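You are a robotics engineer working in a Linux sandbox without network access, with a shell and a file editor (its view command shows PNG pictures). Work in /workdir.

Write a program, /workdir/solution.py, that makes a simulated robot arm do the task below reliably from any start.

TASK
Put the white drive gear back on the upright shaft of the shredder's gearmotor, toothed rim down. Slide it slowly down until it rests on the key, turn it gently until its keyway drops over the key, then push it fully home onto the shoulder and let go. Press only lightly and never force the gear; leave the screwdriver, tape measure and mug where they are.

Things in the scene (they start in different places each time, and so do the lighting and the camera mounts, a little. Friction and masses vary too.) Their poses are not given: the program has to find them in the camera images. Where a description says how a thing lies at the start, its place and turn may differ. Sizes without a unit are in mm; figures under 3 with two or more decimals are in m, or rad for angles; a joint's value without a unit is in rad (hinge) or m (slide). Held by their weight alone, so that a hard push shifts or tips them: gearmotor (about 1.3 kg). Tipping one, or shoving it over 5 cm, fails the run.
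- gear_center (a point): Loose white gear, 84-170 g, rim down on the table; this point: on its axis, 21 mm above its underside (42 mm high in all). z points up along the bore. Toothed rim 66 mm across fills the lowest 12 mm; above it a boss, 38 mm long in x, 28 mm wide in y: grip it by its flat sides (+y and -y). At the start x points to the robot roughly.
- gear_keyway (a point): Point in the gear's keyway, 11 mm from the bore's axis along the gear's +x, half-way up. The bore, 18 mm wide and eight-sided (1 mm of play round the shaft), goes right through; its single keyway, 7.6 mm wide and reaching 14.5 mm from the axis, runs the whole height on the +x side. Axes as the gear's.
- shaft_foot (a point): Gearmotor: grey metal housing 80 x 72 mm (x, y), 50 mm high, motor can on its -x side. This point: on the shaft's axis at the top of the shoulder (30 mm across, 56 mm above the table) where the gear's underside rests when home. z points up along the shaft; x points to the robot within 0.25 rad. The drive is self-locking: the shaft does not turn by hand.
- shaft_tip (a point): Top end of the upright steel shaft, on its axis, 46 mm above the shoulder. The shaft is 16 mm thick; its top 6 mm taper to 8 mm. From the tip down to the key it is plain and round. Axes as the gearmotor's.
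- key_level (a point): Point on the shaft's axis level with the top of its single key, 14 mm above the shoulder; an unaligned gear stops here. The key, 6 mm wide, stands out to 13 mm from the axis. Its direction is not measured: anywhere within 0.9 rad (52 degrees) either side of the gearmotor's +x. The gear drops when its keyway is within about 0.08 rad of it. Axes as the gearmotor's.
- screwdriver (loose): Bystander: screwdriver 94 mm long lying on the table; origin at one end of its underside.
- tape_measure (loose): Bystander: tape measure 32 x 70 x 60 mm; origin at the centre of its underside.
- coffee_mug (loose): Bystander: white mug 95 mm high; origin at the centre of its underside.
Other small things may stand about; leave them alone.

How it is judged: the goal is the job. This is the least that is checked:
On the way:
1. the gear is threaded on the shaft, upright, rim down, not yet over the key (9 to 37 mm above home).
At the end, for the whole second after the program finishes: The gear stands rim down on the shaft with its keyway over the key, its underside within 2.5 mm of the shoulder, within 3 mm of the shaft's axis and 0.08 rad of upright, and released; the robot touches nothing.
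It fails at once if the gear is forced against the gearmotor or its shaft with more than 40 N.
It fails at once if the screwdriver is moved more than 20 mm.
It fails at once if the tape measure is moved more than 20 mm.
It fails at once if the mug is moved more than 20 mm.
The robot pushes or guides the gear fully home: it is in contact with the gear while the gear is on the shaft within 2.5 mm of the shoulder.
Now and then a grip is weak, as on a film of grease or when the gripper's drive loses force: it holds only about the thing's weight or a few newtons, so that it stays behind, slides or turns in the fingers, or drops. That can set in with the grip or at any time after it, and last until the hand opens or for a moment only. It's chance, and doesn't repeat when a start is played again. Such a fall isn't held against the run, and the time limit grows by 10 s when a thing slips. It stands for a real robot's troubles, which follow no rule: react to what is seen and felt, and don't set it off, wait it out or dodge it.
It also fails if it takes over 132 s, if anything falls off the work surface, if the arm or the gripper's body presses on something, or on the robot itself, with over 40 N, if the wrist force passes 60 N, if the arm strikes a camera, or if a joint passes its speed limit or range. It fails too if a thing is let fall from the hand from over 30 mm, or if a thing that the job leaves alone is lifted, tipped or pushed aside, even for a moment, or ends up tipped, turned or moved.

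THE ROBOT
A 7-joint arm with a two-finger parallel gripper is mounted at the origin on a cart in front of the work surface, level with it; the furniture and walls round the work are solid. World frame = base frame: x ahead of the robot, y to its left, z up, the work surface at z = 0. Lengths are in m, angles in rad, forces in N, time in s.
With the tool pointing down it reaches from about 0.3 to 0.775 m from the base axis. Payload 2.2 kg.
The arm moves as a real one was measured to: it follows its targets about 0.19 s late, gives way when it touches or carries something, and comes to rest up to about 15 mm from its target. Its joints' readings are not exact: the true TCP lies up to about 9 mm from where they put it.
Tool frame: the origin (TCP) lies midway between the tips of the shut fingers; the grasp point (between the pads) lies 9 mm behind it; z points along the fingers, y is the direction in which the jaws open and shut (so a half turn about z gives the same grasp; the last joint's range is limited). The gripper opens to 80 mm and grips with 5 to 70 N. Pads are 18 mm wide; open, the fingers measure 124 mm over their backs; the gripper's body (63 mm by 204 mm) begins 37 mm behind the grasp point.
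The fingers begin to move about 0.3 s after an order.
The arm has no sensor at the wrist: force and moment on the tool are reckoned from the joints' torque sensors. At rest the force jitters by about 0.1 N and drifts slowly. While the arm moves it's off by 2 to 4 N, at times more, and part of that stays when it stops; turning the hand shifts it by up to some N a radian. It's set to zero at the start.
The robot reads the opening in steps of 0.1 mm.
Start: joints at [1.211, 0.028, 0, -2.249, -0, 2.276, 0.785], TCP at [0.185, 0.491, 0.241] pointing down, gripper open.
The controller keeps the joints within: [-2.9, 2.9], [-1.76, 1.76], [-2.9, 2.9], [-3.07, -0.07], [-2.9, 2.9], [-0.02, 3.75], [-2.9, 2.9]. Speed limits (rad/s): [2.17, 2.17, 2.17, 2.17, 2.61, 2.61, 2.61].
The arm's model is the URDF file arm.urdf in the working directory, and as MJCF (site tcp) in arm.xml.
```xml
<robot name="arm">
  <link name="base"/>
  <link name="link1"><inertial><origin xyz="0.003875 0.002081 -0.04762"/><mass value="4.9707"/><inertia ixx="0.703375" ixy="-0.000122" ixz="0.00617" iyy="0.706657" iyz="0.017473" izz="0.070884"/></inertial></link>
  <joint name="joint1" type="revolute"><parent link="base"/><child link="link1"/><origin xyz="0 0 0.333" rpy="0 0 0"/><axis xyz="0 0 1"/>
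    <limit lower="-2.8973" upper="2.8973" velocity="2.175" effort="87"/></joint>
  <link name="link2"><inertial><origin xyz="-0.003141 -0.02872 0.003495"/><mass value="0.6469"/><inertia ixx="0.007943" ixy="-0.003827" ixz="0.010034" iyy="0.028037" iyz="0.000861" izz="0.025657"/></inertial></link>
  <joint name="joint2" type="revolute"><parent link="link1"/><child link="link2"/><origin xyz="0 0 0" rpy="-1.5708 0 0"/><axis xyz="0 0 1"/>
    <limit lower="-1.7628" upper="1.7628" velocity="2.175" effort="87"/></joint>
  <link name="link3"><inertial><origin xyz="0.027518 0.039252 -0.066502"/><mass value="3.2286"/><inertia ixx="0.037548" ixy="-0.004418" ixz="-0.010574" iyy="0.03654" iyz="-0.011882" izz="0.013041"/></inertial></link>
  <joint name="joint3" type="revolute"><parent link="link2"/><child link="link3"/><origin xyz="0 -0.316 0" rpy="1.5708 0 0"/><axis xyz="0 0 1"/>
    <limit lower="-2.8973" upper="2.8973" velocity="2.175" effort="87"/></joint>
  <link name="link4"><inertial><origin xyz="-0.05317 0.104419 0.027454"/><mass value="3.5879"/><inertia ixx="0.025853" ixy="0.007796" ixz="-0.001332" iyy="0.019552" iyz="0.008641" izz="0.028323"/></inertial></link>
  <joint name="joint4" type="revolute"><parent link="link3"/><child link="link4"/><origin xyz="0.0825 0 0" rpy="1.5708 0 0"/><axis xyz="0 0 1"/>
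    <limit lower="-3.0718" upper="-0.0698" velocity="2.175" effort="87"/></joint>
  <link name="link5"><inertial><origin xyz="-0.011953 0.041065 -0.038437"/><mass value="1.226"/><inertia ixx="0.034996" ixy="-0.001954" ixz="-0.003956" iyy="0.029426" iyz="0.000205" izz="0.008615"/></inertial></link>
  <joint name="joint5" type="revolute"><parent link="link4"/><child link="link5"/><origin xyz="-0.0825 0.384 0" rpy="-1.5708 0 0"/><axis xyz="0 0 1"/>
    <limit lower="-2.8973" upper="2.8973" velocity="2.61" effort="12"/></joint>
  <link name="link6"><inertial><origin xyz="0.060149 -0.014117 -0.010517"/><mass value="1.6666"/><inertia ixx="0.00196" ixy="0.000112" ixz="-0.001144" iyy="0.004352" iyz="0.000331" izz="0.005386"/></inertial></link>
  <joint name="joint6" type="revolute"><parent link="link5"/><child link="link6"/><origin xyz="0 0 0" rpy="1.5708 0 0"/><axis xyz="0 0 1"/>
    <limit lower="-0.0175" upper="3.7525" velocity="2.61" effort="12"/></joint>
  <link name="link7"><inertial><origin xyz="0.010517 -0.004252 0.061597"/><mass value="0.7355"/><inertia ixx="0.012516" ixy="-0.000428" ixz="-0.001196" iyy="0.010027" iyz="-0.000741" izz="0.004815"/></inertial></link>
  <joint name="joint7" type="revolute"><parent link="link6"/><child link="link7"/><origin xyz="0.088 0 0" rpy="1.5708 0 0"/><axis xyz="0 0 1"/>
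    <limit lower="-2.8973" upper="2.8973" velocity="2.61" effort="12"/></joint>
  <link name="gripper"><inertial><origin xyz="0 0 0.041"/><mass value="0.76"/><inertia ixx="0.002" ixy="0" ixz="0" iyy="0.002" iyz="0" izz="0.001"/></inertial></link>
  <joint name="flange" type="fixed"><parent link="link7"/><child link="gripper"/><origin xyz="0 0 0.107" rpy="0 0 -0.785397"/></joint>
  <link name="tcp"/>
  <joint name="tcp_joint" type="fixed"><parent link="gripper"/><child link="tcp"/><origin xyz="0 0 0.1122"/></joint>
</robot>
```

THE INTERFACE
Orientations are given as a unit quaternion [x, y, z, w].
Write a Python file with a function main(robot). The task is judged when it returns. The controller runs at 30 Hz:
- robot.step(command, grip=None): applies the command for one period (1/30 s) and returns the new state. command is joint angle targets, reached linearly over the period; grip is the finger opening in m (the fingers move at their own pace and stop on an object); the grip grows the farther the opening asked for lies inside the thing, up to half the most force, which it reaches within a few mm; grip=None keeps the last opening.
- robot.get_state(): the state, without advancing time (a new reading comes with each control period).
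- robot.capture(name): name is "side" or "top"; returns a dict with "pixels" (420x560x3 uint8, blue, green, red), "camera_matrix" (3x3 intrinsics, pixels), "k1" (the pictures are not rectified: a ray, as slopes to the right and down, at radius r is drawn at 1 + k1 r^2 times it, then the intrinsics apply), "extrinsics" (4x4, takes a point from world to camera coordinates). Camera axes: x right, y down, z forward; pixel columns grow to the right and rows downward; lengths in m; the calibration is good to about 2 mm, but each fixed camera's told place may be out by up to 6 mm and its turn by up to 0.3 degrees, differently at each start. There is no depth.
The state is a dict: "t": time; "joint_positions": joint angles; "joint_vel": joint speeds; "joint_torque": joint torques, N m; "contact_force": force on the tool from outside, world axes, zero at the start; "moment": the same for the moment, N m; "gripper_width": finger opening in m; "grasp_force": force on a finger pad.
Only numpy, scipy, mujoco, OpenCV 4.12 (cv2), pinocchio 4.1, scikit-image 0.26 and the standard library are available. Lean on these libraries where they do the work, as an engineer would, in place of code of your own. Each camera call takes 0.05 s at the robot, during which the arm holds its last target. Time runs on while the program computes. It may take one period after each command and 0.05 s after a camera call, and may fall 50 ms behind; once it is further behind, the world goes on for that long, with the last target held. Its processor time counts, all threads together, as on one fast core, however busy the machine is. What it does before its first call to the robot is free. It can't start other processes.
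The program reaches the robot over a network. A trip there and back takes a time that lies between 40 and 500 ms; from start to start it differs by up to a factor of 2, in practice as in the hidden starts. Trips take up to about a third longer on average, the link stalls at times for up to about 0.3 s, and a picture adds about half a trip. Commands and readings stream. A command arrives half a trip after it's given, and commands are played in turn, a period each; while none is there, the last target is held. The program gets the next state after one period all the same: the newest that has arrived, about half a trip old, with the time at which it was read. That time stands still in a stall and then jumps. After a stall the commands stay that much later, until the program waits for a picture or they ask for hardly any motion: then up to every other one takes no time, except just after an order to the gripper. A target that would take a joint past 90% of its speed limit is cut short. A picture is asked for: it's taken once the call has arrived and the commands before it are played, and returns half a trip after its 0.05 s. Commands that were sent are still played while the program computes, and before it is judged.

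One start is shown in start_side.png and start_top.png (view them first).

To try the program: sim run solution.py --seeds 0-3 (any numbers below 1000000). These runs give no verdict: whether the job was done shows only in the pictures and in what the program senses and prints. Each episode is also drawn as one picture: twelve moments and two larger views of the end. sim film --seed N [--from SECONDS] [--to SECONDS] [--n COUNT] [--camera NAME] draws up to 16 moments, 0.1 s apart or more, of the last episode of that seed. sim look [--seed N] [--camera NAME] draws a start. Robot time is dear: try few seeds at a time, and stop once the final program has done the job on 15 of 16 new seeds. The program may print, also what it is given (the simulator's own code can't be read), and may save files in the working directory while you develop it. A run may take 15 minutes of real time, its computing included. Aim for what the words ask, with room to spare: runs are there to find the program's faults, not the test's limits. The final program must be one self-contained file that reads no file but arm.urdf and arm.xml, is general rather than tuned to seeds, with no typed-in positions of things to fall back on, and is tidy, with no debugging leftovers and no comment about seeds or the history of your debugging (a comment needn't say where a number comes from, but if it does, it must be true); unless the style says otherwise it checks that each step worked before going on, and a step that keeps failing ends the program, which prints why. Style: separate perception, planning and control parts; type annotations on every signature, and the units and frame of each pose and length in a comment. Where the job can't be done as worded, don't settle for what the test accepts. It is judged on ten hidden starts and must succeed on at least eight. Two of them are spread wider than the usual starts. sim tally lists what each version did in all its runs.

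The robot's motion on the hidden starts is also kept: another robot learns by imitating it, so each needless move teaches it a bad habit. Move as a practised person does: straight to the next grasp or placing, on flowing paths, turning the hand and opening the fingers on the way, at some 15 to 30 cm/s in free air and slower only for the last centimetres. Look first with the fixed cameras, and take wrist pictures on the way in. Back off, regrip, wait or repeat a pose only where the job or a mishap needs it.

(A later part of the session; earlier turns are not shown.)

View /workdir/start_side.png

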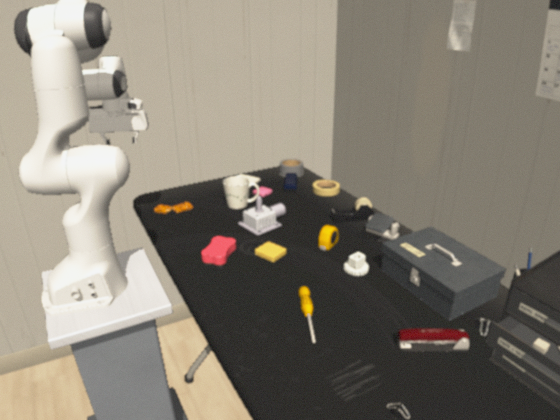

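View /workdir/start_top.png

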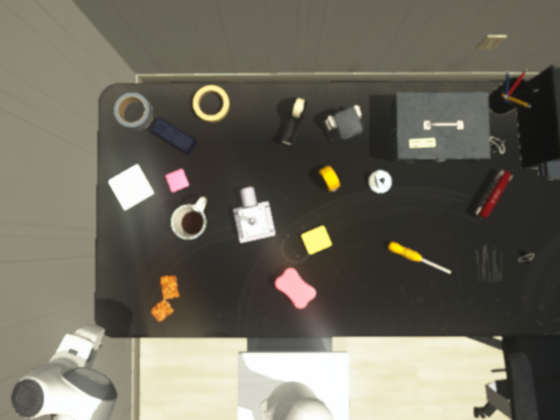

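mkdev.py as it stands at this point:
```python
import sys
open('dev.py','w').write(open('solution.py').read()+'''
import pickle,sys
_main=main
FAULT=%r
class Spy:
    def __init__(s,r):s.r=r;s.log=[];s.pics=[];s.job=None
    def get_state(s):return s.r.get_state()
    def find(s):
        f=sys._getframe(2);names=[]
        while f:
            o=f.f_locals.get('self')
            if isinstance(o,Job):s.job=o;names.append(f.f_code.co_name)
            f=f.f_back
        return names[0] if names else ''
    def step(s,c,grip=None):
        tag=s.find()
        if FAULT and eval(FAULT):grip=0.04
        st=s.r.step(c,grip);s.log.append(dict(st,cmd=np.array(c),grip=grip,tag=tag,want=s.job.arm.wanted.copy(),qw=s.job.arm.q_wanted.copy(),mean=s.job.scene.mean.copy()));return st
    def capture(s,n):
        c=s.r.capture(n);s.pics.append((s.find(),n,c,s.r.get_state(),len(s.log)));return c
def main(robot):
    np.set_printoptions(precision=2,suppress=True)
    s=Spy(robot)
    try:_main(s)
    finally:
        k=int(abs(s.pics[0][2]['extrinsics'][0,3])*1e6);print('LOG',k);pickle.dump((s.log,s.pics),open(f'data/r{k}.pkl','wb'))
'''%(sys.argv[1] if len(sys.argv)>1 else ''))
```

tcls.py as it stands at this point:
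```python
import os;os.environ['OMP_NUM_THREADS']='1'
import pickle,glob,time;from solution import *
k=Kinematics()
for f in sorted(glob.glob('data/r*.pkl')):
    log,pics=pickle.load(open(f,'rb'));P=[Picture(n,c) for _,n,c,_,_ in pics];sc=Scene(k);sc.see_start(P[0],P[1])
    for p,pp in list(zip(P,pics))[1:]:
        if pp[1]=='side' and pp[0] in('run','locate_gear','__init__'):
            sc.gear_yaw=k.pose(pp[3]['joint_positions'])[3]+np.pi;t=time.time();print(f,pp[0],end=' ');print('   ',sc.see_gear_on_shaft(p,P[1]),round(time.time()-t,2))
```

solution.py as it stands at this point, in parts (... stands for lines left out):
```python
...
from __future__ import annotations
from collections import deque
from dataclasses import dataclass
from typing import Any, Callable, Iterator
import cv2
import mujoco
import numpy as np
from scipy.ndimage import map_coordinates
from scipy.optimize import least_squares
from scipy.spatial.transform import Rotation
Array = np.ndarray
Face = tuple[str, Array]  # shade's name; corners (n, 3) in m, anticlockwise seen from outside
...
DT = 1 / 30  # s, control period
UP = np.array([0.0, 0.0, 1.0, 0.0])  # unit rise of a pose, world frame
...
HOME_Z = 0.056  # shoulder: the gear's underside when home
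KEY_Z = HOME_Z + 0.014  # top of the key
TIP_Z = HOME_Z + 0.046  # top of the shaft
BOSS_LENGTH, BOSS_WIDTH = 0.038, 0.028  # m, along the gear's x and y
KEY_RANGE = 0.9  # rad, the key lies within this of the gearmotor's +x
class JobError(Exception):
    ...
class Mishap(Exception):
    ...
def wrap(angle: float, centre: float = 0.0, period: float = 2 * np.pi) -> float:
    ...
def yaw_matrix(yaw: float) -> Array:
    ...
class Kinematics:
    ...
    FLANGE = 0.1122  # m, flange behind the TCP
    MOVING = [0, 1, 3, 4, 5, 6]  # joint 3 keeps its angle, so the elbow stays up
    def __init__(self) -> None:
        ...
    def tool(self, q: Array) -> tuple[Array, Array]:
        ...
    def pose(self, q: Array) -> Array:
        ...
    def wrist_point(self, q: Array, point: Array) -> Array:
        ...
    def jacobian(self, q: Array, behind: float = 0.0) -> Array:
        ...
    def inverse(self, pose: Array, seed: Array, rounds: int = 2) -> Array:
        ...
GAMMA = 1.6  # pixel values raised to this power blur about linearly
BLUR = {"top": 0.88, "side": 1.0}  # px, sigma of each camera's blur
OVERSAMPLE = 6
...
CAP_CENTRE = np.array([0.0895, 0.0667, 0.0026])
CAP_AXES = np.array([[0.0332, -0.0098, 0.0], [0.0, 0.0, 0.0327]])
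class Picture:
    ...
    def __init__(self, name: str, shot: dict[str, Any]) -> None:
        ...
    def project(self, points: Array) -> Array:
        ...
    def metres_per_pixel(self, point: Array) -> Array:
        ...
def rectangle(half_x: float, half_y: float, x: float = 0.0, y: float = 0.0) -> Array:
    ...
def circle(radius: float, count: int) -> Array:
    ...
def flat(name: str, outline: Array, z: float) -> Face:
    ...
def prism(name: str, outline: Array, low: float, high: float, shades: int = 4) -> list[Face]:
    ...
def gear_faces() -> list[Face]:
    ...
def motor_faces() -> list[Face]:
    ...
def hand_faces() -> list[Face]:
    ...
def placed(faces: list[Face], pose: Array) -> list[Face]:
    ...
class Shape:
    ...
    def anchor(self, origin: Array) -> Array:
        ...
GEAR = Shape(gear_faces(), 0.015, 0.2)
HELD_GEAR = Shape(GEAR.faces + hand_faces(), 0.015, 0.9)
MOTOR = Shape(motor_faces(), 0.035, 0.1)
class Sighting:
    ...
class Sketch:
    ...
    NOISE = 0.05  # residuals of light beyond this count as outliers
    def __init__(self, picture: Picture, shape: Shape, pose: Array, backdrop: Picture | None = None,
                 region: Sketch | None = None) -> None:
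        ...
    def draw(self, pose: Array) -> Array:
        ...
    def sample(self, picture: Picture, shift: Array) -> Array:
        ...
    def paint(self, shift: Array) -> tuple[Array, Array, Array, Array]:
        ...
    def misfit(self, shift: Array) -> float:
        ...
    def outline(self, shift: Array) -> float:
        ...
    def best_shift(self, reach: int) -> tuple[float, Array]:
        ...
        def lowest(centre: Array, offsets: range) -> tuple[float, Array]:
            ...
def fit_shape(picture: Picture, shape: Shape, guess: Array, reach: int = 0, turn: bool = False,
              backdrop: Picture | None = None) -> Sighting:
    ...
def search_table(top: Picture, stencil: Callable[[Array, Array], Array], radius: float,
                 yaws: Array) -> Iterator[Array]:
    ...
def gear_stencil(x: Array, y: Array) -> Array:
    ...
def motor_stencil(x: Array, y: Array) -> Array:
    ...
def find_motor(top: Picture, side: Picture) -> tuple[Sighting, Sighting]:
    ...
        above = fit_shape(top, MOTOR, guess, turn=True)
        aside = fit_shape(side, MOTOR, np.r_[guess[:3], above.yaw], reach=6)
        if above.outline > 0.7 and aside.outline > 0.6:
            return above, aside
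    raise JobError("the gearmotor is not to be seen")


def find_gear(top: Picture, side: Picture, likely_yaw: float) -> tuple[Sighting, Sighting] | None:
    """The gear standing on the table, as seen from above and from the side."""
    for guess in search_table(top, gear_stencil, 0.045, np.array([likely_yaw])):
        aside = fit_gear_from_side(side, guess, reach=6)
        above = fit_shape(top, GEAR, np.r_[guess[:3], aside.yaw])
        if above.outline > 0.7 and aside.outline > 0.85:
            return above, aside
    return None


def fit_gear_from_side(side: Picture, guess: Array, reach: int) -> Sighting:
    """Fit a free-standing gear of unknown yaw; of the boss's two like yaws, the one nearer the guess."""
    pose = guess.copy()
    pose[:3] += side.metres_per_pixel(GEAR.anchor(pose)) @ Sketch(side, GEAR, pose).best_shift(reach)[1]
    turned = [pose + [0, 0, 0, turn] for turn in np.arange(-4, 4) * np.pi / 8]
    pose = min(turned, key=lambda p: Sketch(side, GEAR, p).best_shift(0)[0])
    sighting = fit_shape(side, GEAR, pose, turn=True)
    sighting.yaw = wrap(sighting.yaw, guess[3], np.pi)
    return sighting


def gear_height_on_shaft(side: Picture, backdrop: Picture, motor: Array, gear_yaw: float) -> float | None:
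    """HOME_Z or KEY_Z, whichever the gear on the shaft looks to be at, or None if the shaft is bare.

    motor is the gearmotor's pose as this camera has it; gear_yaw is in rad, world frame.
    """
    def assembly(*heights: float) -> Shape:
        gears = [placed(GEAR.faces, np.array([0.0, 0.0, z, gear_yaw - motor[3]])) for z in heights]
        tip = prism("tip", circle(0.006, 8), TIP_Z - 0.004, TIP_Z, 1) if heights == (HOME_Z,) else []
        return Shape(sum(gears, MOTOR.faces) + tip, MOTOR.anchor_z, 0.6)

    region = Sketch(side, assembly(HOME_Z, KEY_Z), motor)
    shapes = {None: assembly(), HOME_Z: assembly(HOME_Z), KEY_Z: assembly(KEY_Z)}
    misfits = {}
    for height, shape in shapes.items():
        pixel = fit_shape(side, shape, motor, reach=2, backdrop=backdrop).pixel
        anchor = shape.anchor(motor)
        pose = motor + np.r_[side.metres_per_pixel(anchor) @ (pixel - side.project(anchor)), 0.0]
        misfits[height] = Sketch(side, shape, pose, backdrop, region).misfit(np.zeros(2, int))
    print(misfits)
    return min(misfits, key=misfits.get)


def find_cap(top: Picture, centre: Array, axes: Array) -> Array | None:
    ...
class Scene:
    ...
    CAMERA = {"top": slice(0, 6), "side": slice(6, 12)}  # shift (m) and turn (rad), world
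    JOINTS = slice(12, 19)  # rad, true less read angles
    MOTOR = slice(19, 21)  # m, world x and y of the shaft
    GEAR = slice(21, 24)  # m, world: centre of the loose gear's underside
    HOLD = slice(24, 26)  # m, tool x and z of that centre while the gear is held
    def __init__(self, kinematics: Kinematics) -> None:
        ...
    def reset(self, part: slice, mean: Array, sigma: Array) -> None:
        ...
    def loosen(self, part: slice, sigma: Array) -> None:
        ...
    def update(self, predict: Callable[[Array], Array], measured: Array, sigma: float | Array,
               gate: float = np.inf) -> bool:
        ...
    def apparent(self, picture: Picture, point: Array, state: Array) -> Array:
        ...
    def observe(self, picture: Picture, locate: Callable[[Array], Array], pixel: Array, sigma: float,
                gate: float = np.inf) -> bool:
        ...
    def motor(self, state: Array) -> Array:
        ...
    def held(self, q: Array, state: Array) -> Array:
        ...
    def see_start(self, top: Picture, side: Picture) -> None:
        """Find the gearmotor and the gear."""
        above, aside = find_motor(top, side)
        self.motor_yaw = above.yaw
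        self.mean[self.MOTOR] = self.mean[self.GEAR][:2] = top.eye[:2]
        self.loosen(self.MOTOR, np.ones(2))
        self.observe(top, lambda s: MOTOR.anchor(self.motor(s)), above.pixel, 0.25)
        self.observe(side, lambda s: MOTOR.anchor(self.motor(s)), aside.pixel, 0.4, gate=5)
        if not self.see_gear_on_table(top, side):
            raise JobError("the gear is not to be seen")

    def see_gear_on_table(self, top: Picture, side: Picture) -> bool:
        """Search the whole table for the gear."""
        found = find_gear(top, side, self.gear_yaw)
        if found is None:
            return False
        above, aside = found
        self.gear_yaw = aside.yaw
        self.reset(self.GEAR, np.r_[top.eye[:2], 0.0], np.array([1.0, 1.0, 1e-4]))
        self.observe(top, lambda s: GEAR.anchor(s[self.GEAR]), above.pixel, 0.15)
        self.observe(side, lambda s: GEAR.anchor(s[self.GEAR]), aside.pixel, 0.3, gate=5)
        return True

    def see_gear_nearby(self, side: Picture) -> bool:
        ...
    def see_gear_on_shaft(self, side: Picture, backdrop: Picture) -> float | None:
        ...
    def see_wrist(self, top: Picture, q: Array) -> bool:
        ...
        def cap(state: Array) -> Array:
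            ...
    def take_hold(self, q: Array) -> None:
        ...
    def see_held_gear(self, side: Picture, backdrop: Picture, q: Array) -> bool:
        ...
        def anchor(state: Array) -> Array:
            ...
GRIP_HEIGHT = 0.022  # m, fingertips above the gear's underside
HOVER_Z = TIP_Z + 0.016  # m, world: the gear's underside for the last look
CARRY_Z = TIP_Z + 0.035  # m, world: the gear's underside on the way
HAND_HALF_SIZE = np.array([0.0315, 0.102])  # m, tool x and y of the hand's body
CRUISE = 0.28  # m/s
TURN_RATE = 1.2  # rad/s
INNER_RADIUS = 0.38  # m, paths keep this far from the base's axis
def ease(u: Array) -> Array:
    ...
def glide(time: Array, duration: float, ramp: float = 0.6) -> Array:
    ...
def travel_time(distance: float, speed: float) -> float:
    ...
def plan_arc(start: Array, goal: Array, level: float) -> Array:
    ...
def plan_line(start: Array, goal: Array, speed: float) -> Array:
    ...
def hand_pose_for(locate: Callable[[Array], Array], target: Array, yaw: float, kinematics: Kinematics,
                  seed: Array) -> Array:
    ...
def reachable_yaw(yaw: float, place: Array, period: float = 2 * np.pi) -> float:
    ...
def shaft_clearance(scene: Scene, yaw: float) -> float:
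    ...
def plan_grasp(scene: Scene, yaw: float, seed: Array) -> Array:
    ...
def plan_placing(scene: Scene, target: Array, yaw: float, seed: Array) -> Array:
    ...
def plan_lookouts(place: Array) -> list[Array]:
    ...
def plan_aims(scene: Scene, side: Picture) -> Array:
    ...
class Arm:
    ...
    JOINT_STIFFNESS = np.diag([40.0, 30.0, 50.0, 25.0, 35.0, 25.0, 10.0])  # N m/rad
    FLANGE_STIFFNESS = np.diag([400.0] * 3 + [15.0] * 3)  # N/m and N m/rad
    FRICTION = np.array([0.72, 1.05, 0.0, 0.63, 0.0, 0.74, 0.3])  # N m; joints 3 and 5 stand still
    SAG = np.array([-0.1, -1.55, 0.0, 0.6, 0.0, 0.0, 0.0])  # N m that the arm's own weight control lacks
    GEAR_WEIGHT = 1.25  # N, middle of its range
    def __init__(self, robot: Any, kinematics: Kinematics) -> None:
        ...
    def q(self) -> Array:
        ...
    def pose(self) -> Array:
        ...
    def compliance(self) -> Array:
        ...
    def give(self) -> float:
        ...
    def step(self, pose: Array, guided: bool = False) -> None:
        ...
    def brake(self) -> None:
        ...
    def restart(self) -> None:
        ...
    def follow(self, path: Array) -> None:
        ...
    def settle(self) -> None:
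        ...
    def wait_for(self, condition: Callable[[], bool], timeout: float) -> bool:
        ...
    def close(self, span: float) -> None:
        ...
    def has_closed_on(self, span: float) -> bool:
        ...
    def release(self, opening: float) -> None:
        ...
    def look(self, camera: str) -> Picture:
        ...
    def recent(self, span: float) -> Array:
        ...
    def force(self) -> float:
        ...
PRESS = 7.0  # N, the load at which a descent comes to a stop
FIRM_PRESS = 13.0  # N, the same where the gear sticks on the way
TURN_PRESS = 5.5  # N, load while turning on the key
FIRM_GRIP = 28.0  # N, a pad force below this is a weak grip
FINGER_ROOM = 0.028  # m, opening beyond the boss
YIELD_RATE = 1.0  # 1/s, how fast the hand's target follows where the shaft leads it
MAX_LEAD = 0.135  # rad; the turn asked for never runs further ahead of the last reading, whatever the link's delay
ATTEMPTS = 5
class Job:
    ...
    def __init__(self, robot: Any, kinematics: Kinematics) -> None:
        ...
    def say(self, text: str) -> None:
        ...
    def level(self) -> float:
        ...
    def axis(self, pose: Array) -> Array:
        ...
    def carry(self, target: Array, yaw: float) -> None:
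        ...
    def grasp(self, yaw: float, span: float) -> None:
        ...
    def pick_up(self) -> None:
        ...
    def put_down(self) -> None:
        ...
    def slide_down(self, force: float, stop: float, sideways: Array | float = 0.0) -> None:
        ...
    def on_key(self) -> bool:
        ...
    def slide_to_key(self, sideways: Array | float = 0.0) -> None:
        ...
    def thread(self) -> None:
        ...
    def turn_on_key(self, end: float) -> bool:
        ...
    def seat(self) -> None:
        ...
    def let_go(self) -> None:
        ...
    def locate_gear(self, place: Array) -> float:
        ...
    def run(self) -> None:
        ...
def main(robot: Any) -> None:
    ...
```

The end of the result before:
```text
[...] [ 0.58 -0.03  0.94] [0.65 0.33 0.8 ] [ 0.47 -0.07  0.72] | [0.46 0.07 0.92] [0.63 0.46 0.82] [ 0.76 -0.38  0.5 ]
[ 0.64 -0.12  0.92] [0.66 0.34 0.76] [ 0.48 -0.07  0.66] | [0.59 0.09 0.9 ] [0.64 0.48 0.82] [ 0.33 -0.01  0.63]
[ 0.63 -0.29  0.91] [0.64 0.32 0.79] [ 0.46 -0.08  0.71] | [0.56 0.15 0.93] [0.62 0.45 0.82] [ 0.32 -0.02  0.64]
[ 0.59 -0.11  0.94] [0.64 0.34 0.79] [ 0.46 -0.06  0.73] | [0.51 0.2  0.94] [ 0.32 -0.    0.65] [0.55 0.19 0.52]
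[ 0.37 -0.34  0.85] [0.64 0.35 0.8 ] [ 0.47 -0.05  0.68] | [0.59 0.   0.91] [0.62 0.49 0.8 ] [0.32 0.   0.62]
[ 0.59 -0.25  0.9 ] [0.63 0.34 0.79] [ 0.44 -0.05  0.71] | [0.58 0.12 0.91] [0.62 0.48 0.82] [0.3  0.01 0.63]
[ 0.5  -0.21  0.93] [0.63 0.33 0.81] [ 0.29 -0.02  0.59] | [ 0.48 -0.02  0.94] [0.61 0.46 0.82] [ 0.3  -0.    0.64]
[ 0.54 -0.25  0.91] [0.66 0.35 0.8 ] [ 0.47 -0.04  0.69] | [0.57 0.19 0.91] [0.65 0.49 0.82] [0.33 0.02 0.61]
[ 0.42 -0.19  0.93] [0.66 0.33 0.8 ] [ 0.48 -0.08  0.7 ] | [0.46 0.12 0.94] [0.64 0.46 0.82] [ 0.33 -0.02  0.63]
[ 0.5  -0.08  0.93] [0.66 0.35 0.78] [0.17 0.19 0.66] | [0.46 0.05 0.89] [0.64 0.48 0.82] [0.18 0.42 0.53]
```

```bash
cd /workdir; python - <<'E'
s=open('solution.py').read()
def between(a,b,new):
    global s
    i=s.index(a);j=s.index(b,i) if b else len(s);s=s[:i]+new+s[j:]
between('    def assembly(','    print(misfits)','''    def gear_at(height: float) -> list[Face]:
        return placed(GEAR.faces, np.array([0.0, 0.0, height, gear_yaw - motor[3]]))

    either = gear_at(HOME_Z) + gear_at(KEY_Z)
    base = Shape(MOTOR.faces + [("hidden", corners) for _, corners in either], MOTOR.anchor_z, MOTOR.darkest)
    shift = fit_shape(side, base, motor, reach=4).pixel - side.project(base.anchor(motor))
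    pose = motor + np.r_[side.metres_per_pixel(base.anchor(motor)) @ shift, 0.0]
    region = Sketch(side, Shape(either, 0.0, 0.0), pose)
    tip = prism("tip", circle(0.006, 8), TIP_Z - 0.004, TIP_Z, 1)
    misfits = {height: Sketch(side, Shape(MOTOR.faces + extra, 0.0, darkest), pose, backdrop, region).best_shift(0)[0]
               for height, extra, darkest in ((None, [], 0.3), (HOME_Z, gear_at(HOME_Z) + tip, 0.8),
                                              (KEY_Z, gear_at(KEY_Z), 0.8))}
''')
open('solution.py','w').write(s)
E
python tcls.py | grep -v '^   '; cat > tfalse.py <<'E'
import pickle,glob;from solution import *
np.set_printoptions(precision=2,suppress=True,linewidth=200)
for f in sorted(glob.glob('data/r*.pkl')):
    log,pics=pickle.load(open(f,'rb'));top,side=[Picture(n,c) for _,n,c,_,_ in pics[:2]];o=[]
    for g in search_table(top,gear_stencil,.045,np.array([np.pi])):
        a=fit_gear_from_side(side,g,6);b=fit_shape(top,GEAR,np.r_[g[:3],a.yaw]);o.append(np.r_[b.outline,a.outline,a.misfit])
    o.append('|')
    for g in search_table(top,motor_stencil,.125,np.pi+np.linspace(-.6,.6,7)):
        b=fit_shape(top,MOTOR,g,turn=True);a=fit_shape(side,MOTOR,np.r_[g[:3],b.yaw],reach=6);o.append(np.r_[b.outline,a.outline])
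    print(*o)
E
python tfalse.py
```

```text
data/r29607.pkl __init__ {None: 0.28721496457918905, 0.056: 0.7163575076464355, 0.07: 0.9508170558767666}
data/r29607.pkl run {None: 1.3089208224126978, 0.056: 0.7103079331639053, 0.07: 1.033744912485826}
data/r30958.pkl __init__ {None: 0.36255949726550674, 0.056: 0.8556088348462566, 0.07: 0.8987452341305466}
data/r30958.pkl run {None: 0.6014901765005161, 0.056: 0.1776840936341368, 0.07: 0.3619316361519211}
data/r33488.pkl __init__ {None: 0.23267785026817916, 0.056: 0.6986174296253885, 0.07: 0.8707391056389311}
data/r33488.pkl run {None: 0.7771239516581351, 0.056: 0.25893624300905416, 0.07: 0.5584118950962893}
data/r36076.pkl __init__ {None: 0.2586140039020933, 0.056: 0.8067344964849859, 0.07: 1.0408486797017185}
data/r36076.pkl run {None: 0.9025980615744555, 0.056: 0.39327678224070933, 0.07: 0.7878974497100159}
data/r41138.pkl __init__ {None: 0.4171233746952214, 0.056: 0.8372882059915271, 0.07: 1.0645186354164473}
data/r41138.pkl run {None: 1.2559755320645059, 0.056: 0.6552491103181839, 0.07: 1.0417595681517942}
[0.9  0.94 0.33] [0.82 0.52 0.98] [0.79 0.08 1.09] [0.61 0.65 0.74] | [0.95 0.87] [0.74 0.32] [0.44 0.1 ] [0.51 0.86]
[0.93 0.92 0.4 ] [0.79 0.05 0.84] [0.77 0.43 0.78] [0.53 0.2  0.83] | [0.93 0.87] [0.74 0.25] [ 0.53 -0.09] [0.17 0.12]
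[0.93 0.91 0.4 ] [ 0.82 -0.33  1.24] [0.79 0.42 0.76] [ 0.3  -0.12  0.55] | [0.93 0.81] [ 0.46 -0.05] [0.48 0.01]
[0.93 0.93 0.57] [0.83 0.21 1.14] [0.51 0.02 0.97] [ 0.51 -0.02  0.58] | [0.92 0.93] [0.74 0.22] [0.43 0.06] [0.51 0.31]
[0.92 0.94 0.5 ] [0.85 0.14 1.13] [0.77 0.48 0.97] [0.49 0.06 0.04] | [0.85 0.9 ] [0.75 0.25] [ 0.39 -0.18]
```

```bash
cd /workdir; python - <<'E'
s=open('solution.py').read()
def rep(a,b):
    global s
    assert s.count(a)==1,(s.count(a),a)
    s=s.replace(a,b)
def between(a,b,new):
    global s
    i=s.index(a);j=s.index(b,i) if b else len(s);s=s[:i]+new+s[j:]
between('def find_gear(','def fit_gear_from_side','''def find_gear(top: Picture, side: Picture, likely_yaw: float,
              upright: bool) -> tuple[Sighting, Sighting | None] | None:
    """The gear standing on the table, as seen from above and from the side.

    If it is known to be upright, the view from above will do when the other is blocked.
    """
    guesses = list(search_table(top, gear_stencil, 0.045, np.array([likely_yaw])))
    for guess in guesses:
        aside = fit_gear_from_side(side, guess, reach=6)
        above = fit_shape(top, GEAR, np.r_[guess[:3], aside.yaw])
        if above.outline > 0.8 and aside.outline > 0.8:
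            return above, aside
    if upright and guesses:
        above = fit_shape(top, GEAR, guesses[0], turn=True)
        if above.outline > 0.85:
            return above, None
    return None


''')
rep('self.see_gear_on_table(top, side):','self.see_gear_on_table(top, side, upright=True):')
rep('def see_gear_on_table(self, top: Picture, side: Picture)','def see_gear_on_table(self, top: Picture, side: Picture, upright: bool = False)')
rep('side, self.gear_yaw)\n        if found','side, self.gear_yaw, upright)\n        if found')
rep('self.gear_yaw = aside.yaw','self.gear_yaw = above.yaw')
rep('''        self.observe(side, lambda s: GEAR.anchor(s[self.GEAR]), aside.pixel''','''        if aside is not None:
            self.observe(side, lambda s: GEAR.anchor(s[self.GEAR]), aside.pixel''')
open('solution.py','w').write(s)
E
python mkdev.py; sim run dev.py --seeds 20-25 | grep -v drawn
```

```text
seed 20: ran (24.99 s, 0.35 s of it while the program computed)
  peaks (forces smoothed over 0.04 s; joint_speed as a share of its limit): {'wrist_N': 5.82, 'joint_speed': 0.44}
  printed:
     14.1 s  threaded, resting 14.4 mm above home
     19.8 s  the keyway met the key, -0.22 rad from the gearmotor's x
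     21.3 s  pushed home, +0.3 mm from the expected height
    {None: 1.3471818176392438, 0.056: 0.4136331472652067, 0.07: 0.9521554670296482}
     23.5 s  done: the gear is seen home on the shaft
    LOG 11643
seed 21: ran (23.89 s, 0.33 s of it while the program computed)
  peaks (forces smoothed over 0.04 s; joint_speed as a share of its limit): {'wrist_N': 4.71, 'joint_speed': 0.37}
  printed:
     14.6 s  threaded, resting 13.3 mm above home
     18.6 s  the keyway met the key, +0.26 rad from the gearmotor's x
     20.0 s  pushed home, +0.2 mm from the expected height
    {None: 1.0059629830696577, 0.056: 0.5181628913768572, 0.07: 0.8007707325660546}
     22.4 s  done: the gear is seen home on the shaft
    LOG 3251
seed 22: ran (37.36 s, 0.49 s of it while the program computed)
  peaks (forces smoothed over 0.04 s; joint_speed as a share of its limit): {'wrist_N': 7.83, 'joint_speed': 0.34}
  printed:
     15.3 s  threaded, resting 9.1 mm above home
     15.3 s  the hand stopped +9.1 mm from home
    {None: 1.4894753159729033, 0.056: 0.6354255235848056, 0.07: 0.4804544718747354}
     17.4 s  the gear is on the shaft, 70 mm up
     25.1 s  the keyway met the key, +0.14 rad from the gearmotor's x
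     28.0 s  the hand stopped +2.1 mm from home
    {None: 0.8372881762876838, 0.056: 0.26931765463251534, 0.07: 0.6463578719574415}
     30.1 s  the gear is on the shaft, 56 mm up
     33.7 s  pushed home, -0.1 mm from the expected height
    {None: 0.8503039876928217, 0.056: 0.26619187983206916, 0.07: 0.6534316740223323}
     35.8 s  done: the gear is seen home on the shaft
    LOG 19642
seed 23: ran (23.79 s, 0.31 s of it while the program computed)
  peaks (forces smoothed over 0.04 s; joint_speed as a share of its limit): {'wrist_N': 6.69, 'joint_speed': 0.34}
  printed:
     14.6 s  threaded, resting 13.5 mm above home
     18.5 s  the keyway met the key, +0.31 rad from the gearmotor's x
     20.0 s  pushed home, +0.3 mm from the expected height
    {None: 0.9485381636640361, 0.056: 0.47230130452093105, 0.07: 0.9323677363551293}
     22.3 s  done: the gear is seen home on the shaft
    LOG 11372
seed 24: ran (24.12 s, 0.34 s of it while the program computed)
  peaks (forces smoothed over 0.04 s; joint_speed as a share of its limit): {'wrist_N': 13.45, 'joint_speed': 0.38}
  printed:
     14.0 s  threaded, resting 14.3 mm above home
     18.7 s  the keyway met the key, +0.15 rad from the gearmotor's x
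     20.0 s  pushed home, +0.4 mm from the expected height
    {None: 1.2360389638588414, 0.056: 0.7426777881963794, 0.07: 0.9740564247952916}
     22.6 s  done: the gear is seen home on the shaft
    LOG 41057
seed 25: ran (31.47 s, 0.33 s of it while the program computed)
  peaks (forces smoothed over 0.04 s; joint_speed as a share of its limit): {'wrist_N': 13.73, 'joint_speed': 0.32}
  printed:
     14.0 s  threaded, resting 13.5 mm above home
     25.7 s  the keyway met the key, -0.90 rad from the gearmotor's x
     27.3 s  pushed home, +0.5 mm from the expected height
    {None: 1.4822710445008063, 0.056: 0.484130700233893, 0.07: 1.109916331456005}
     29.9 s  done: the gear is seen home on the shaft
    LOG 3487
6 run
```

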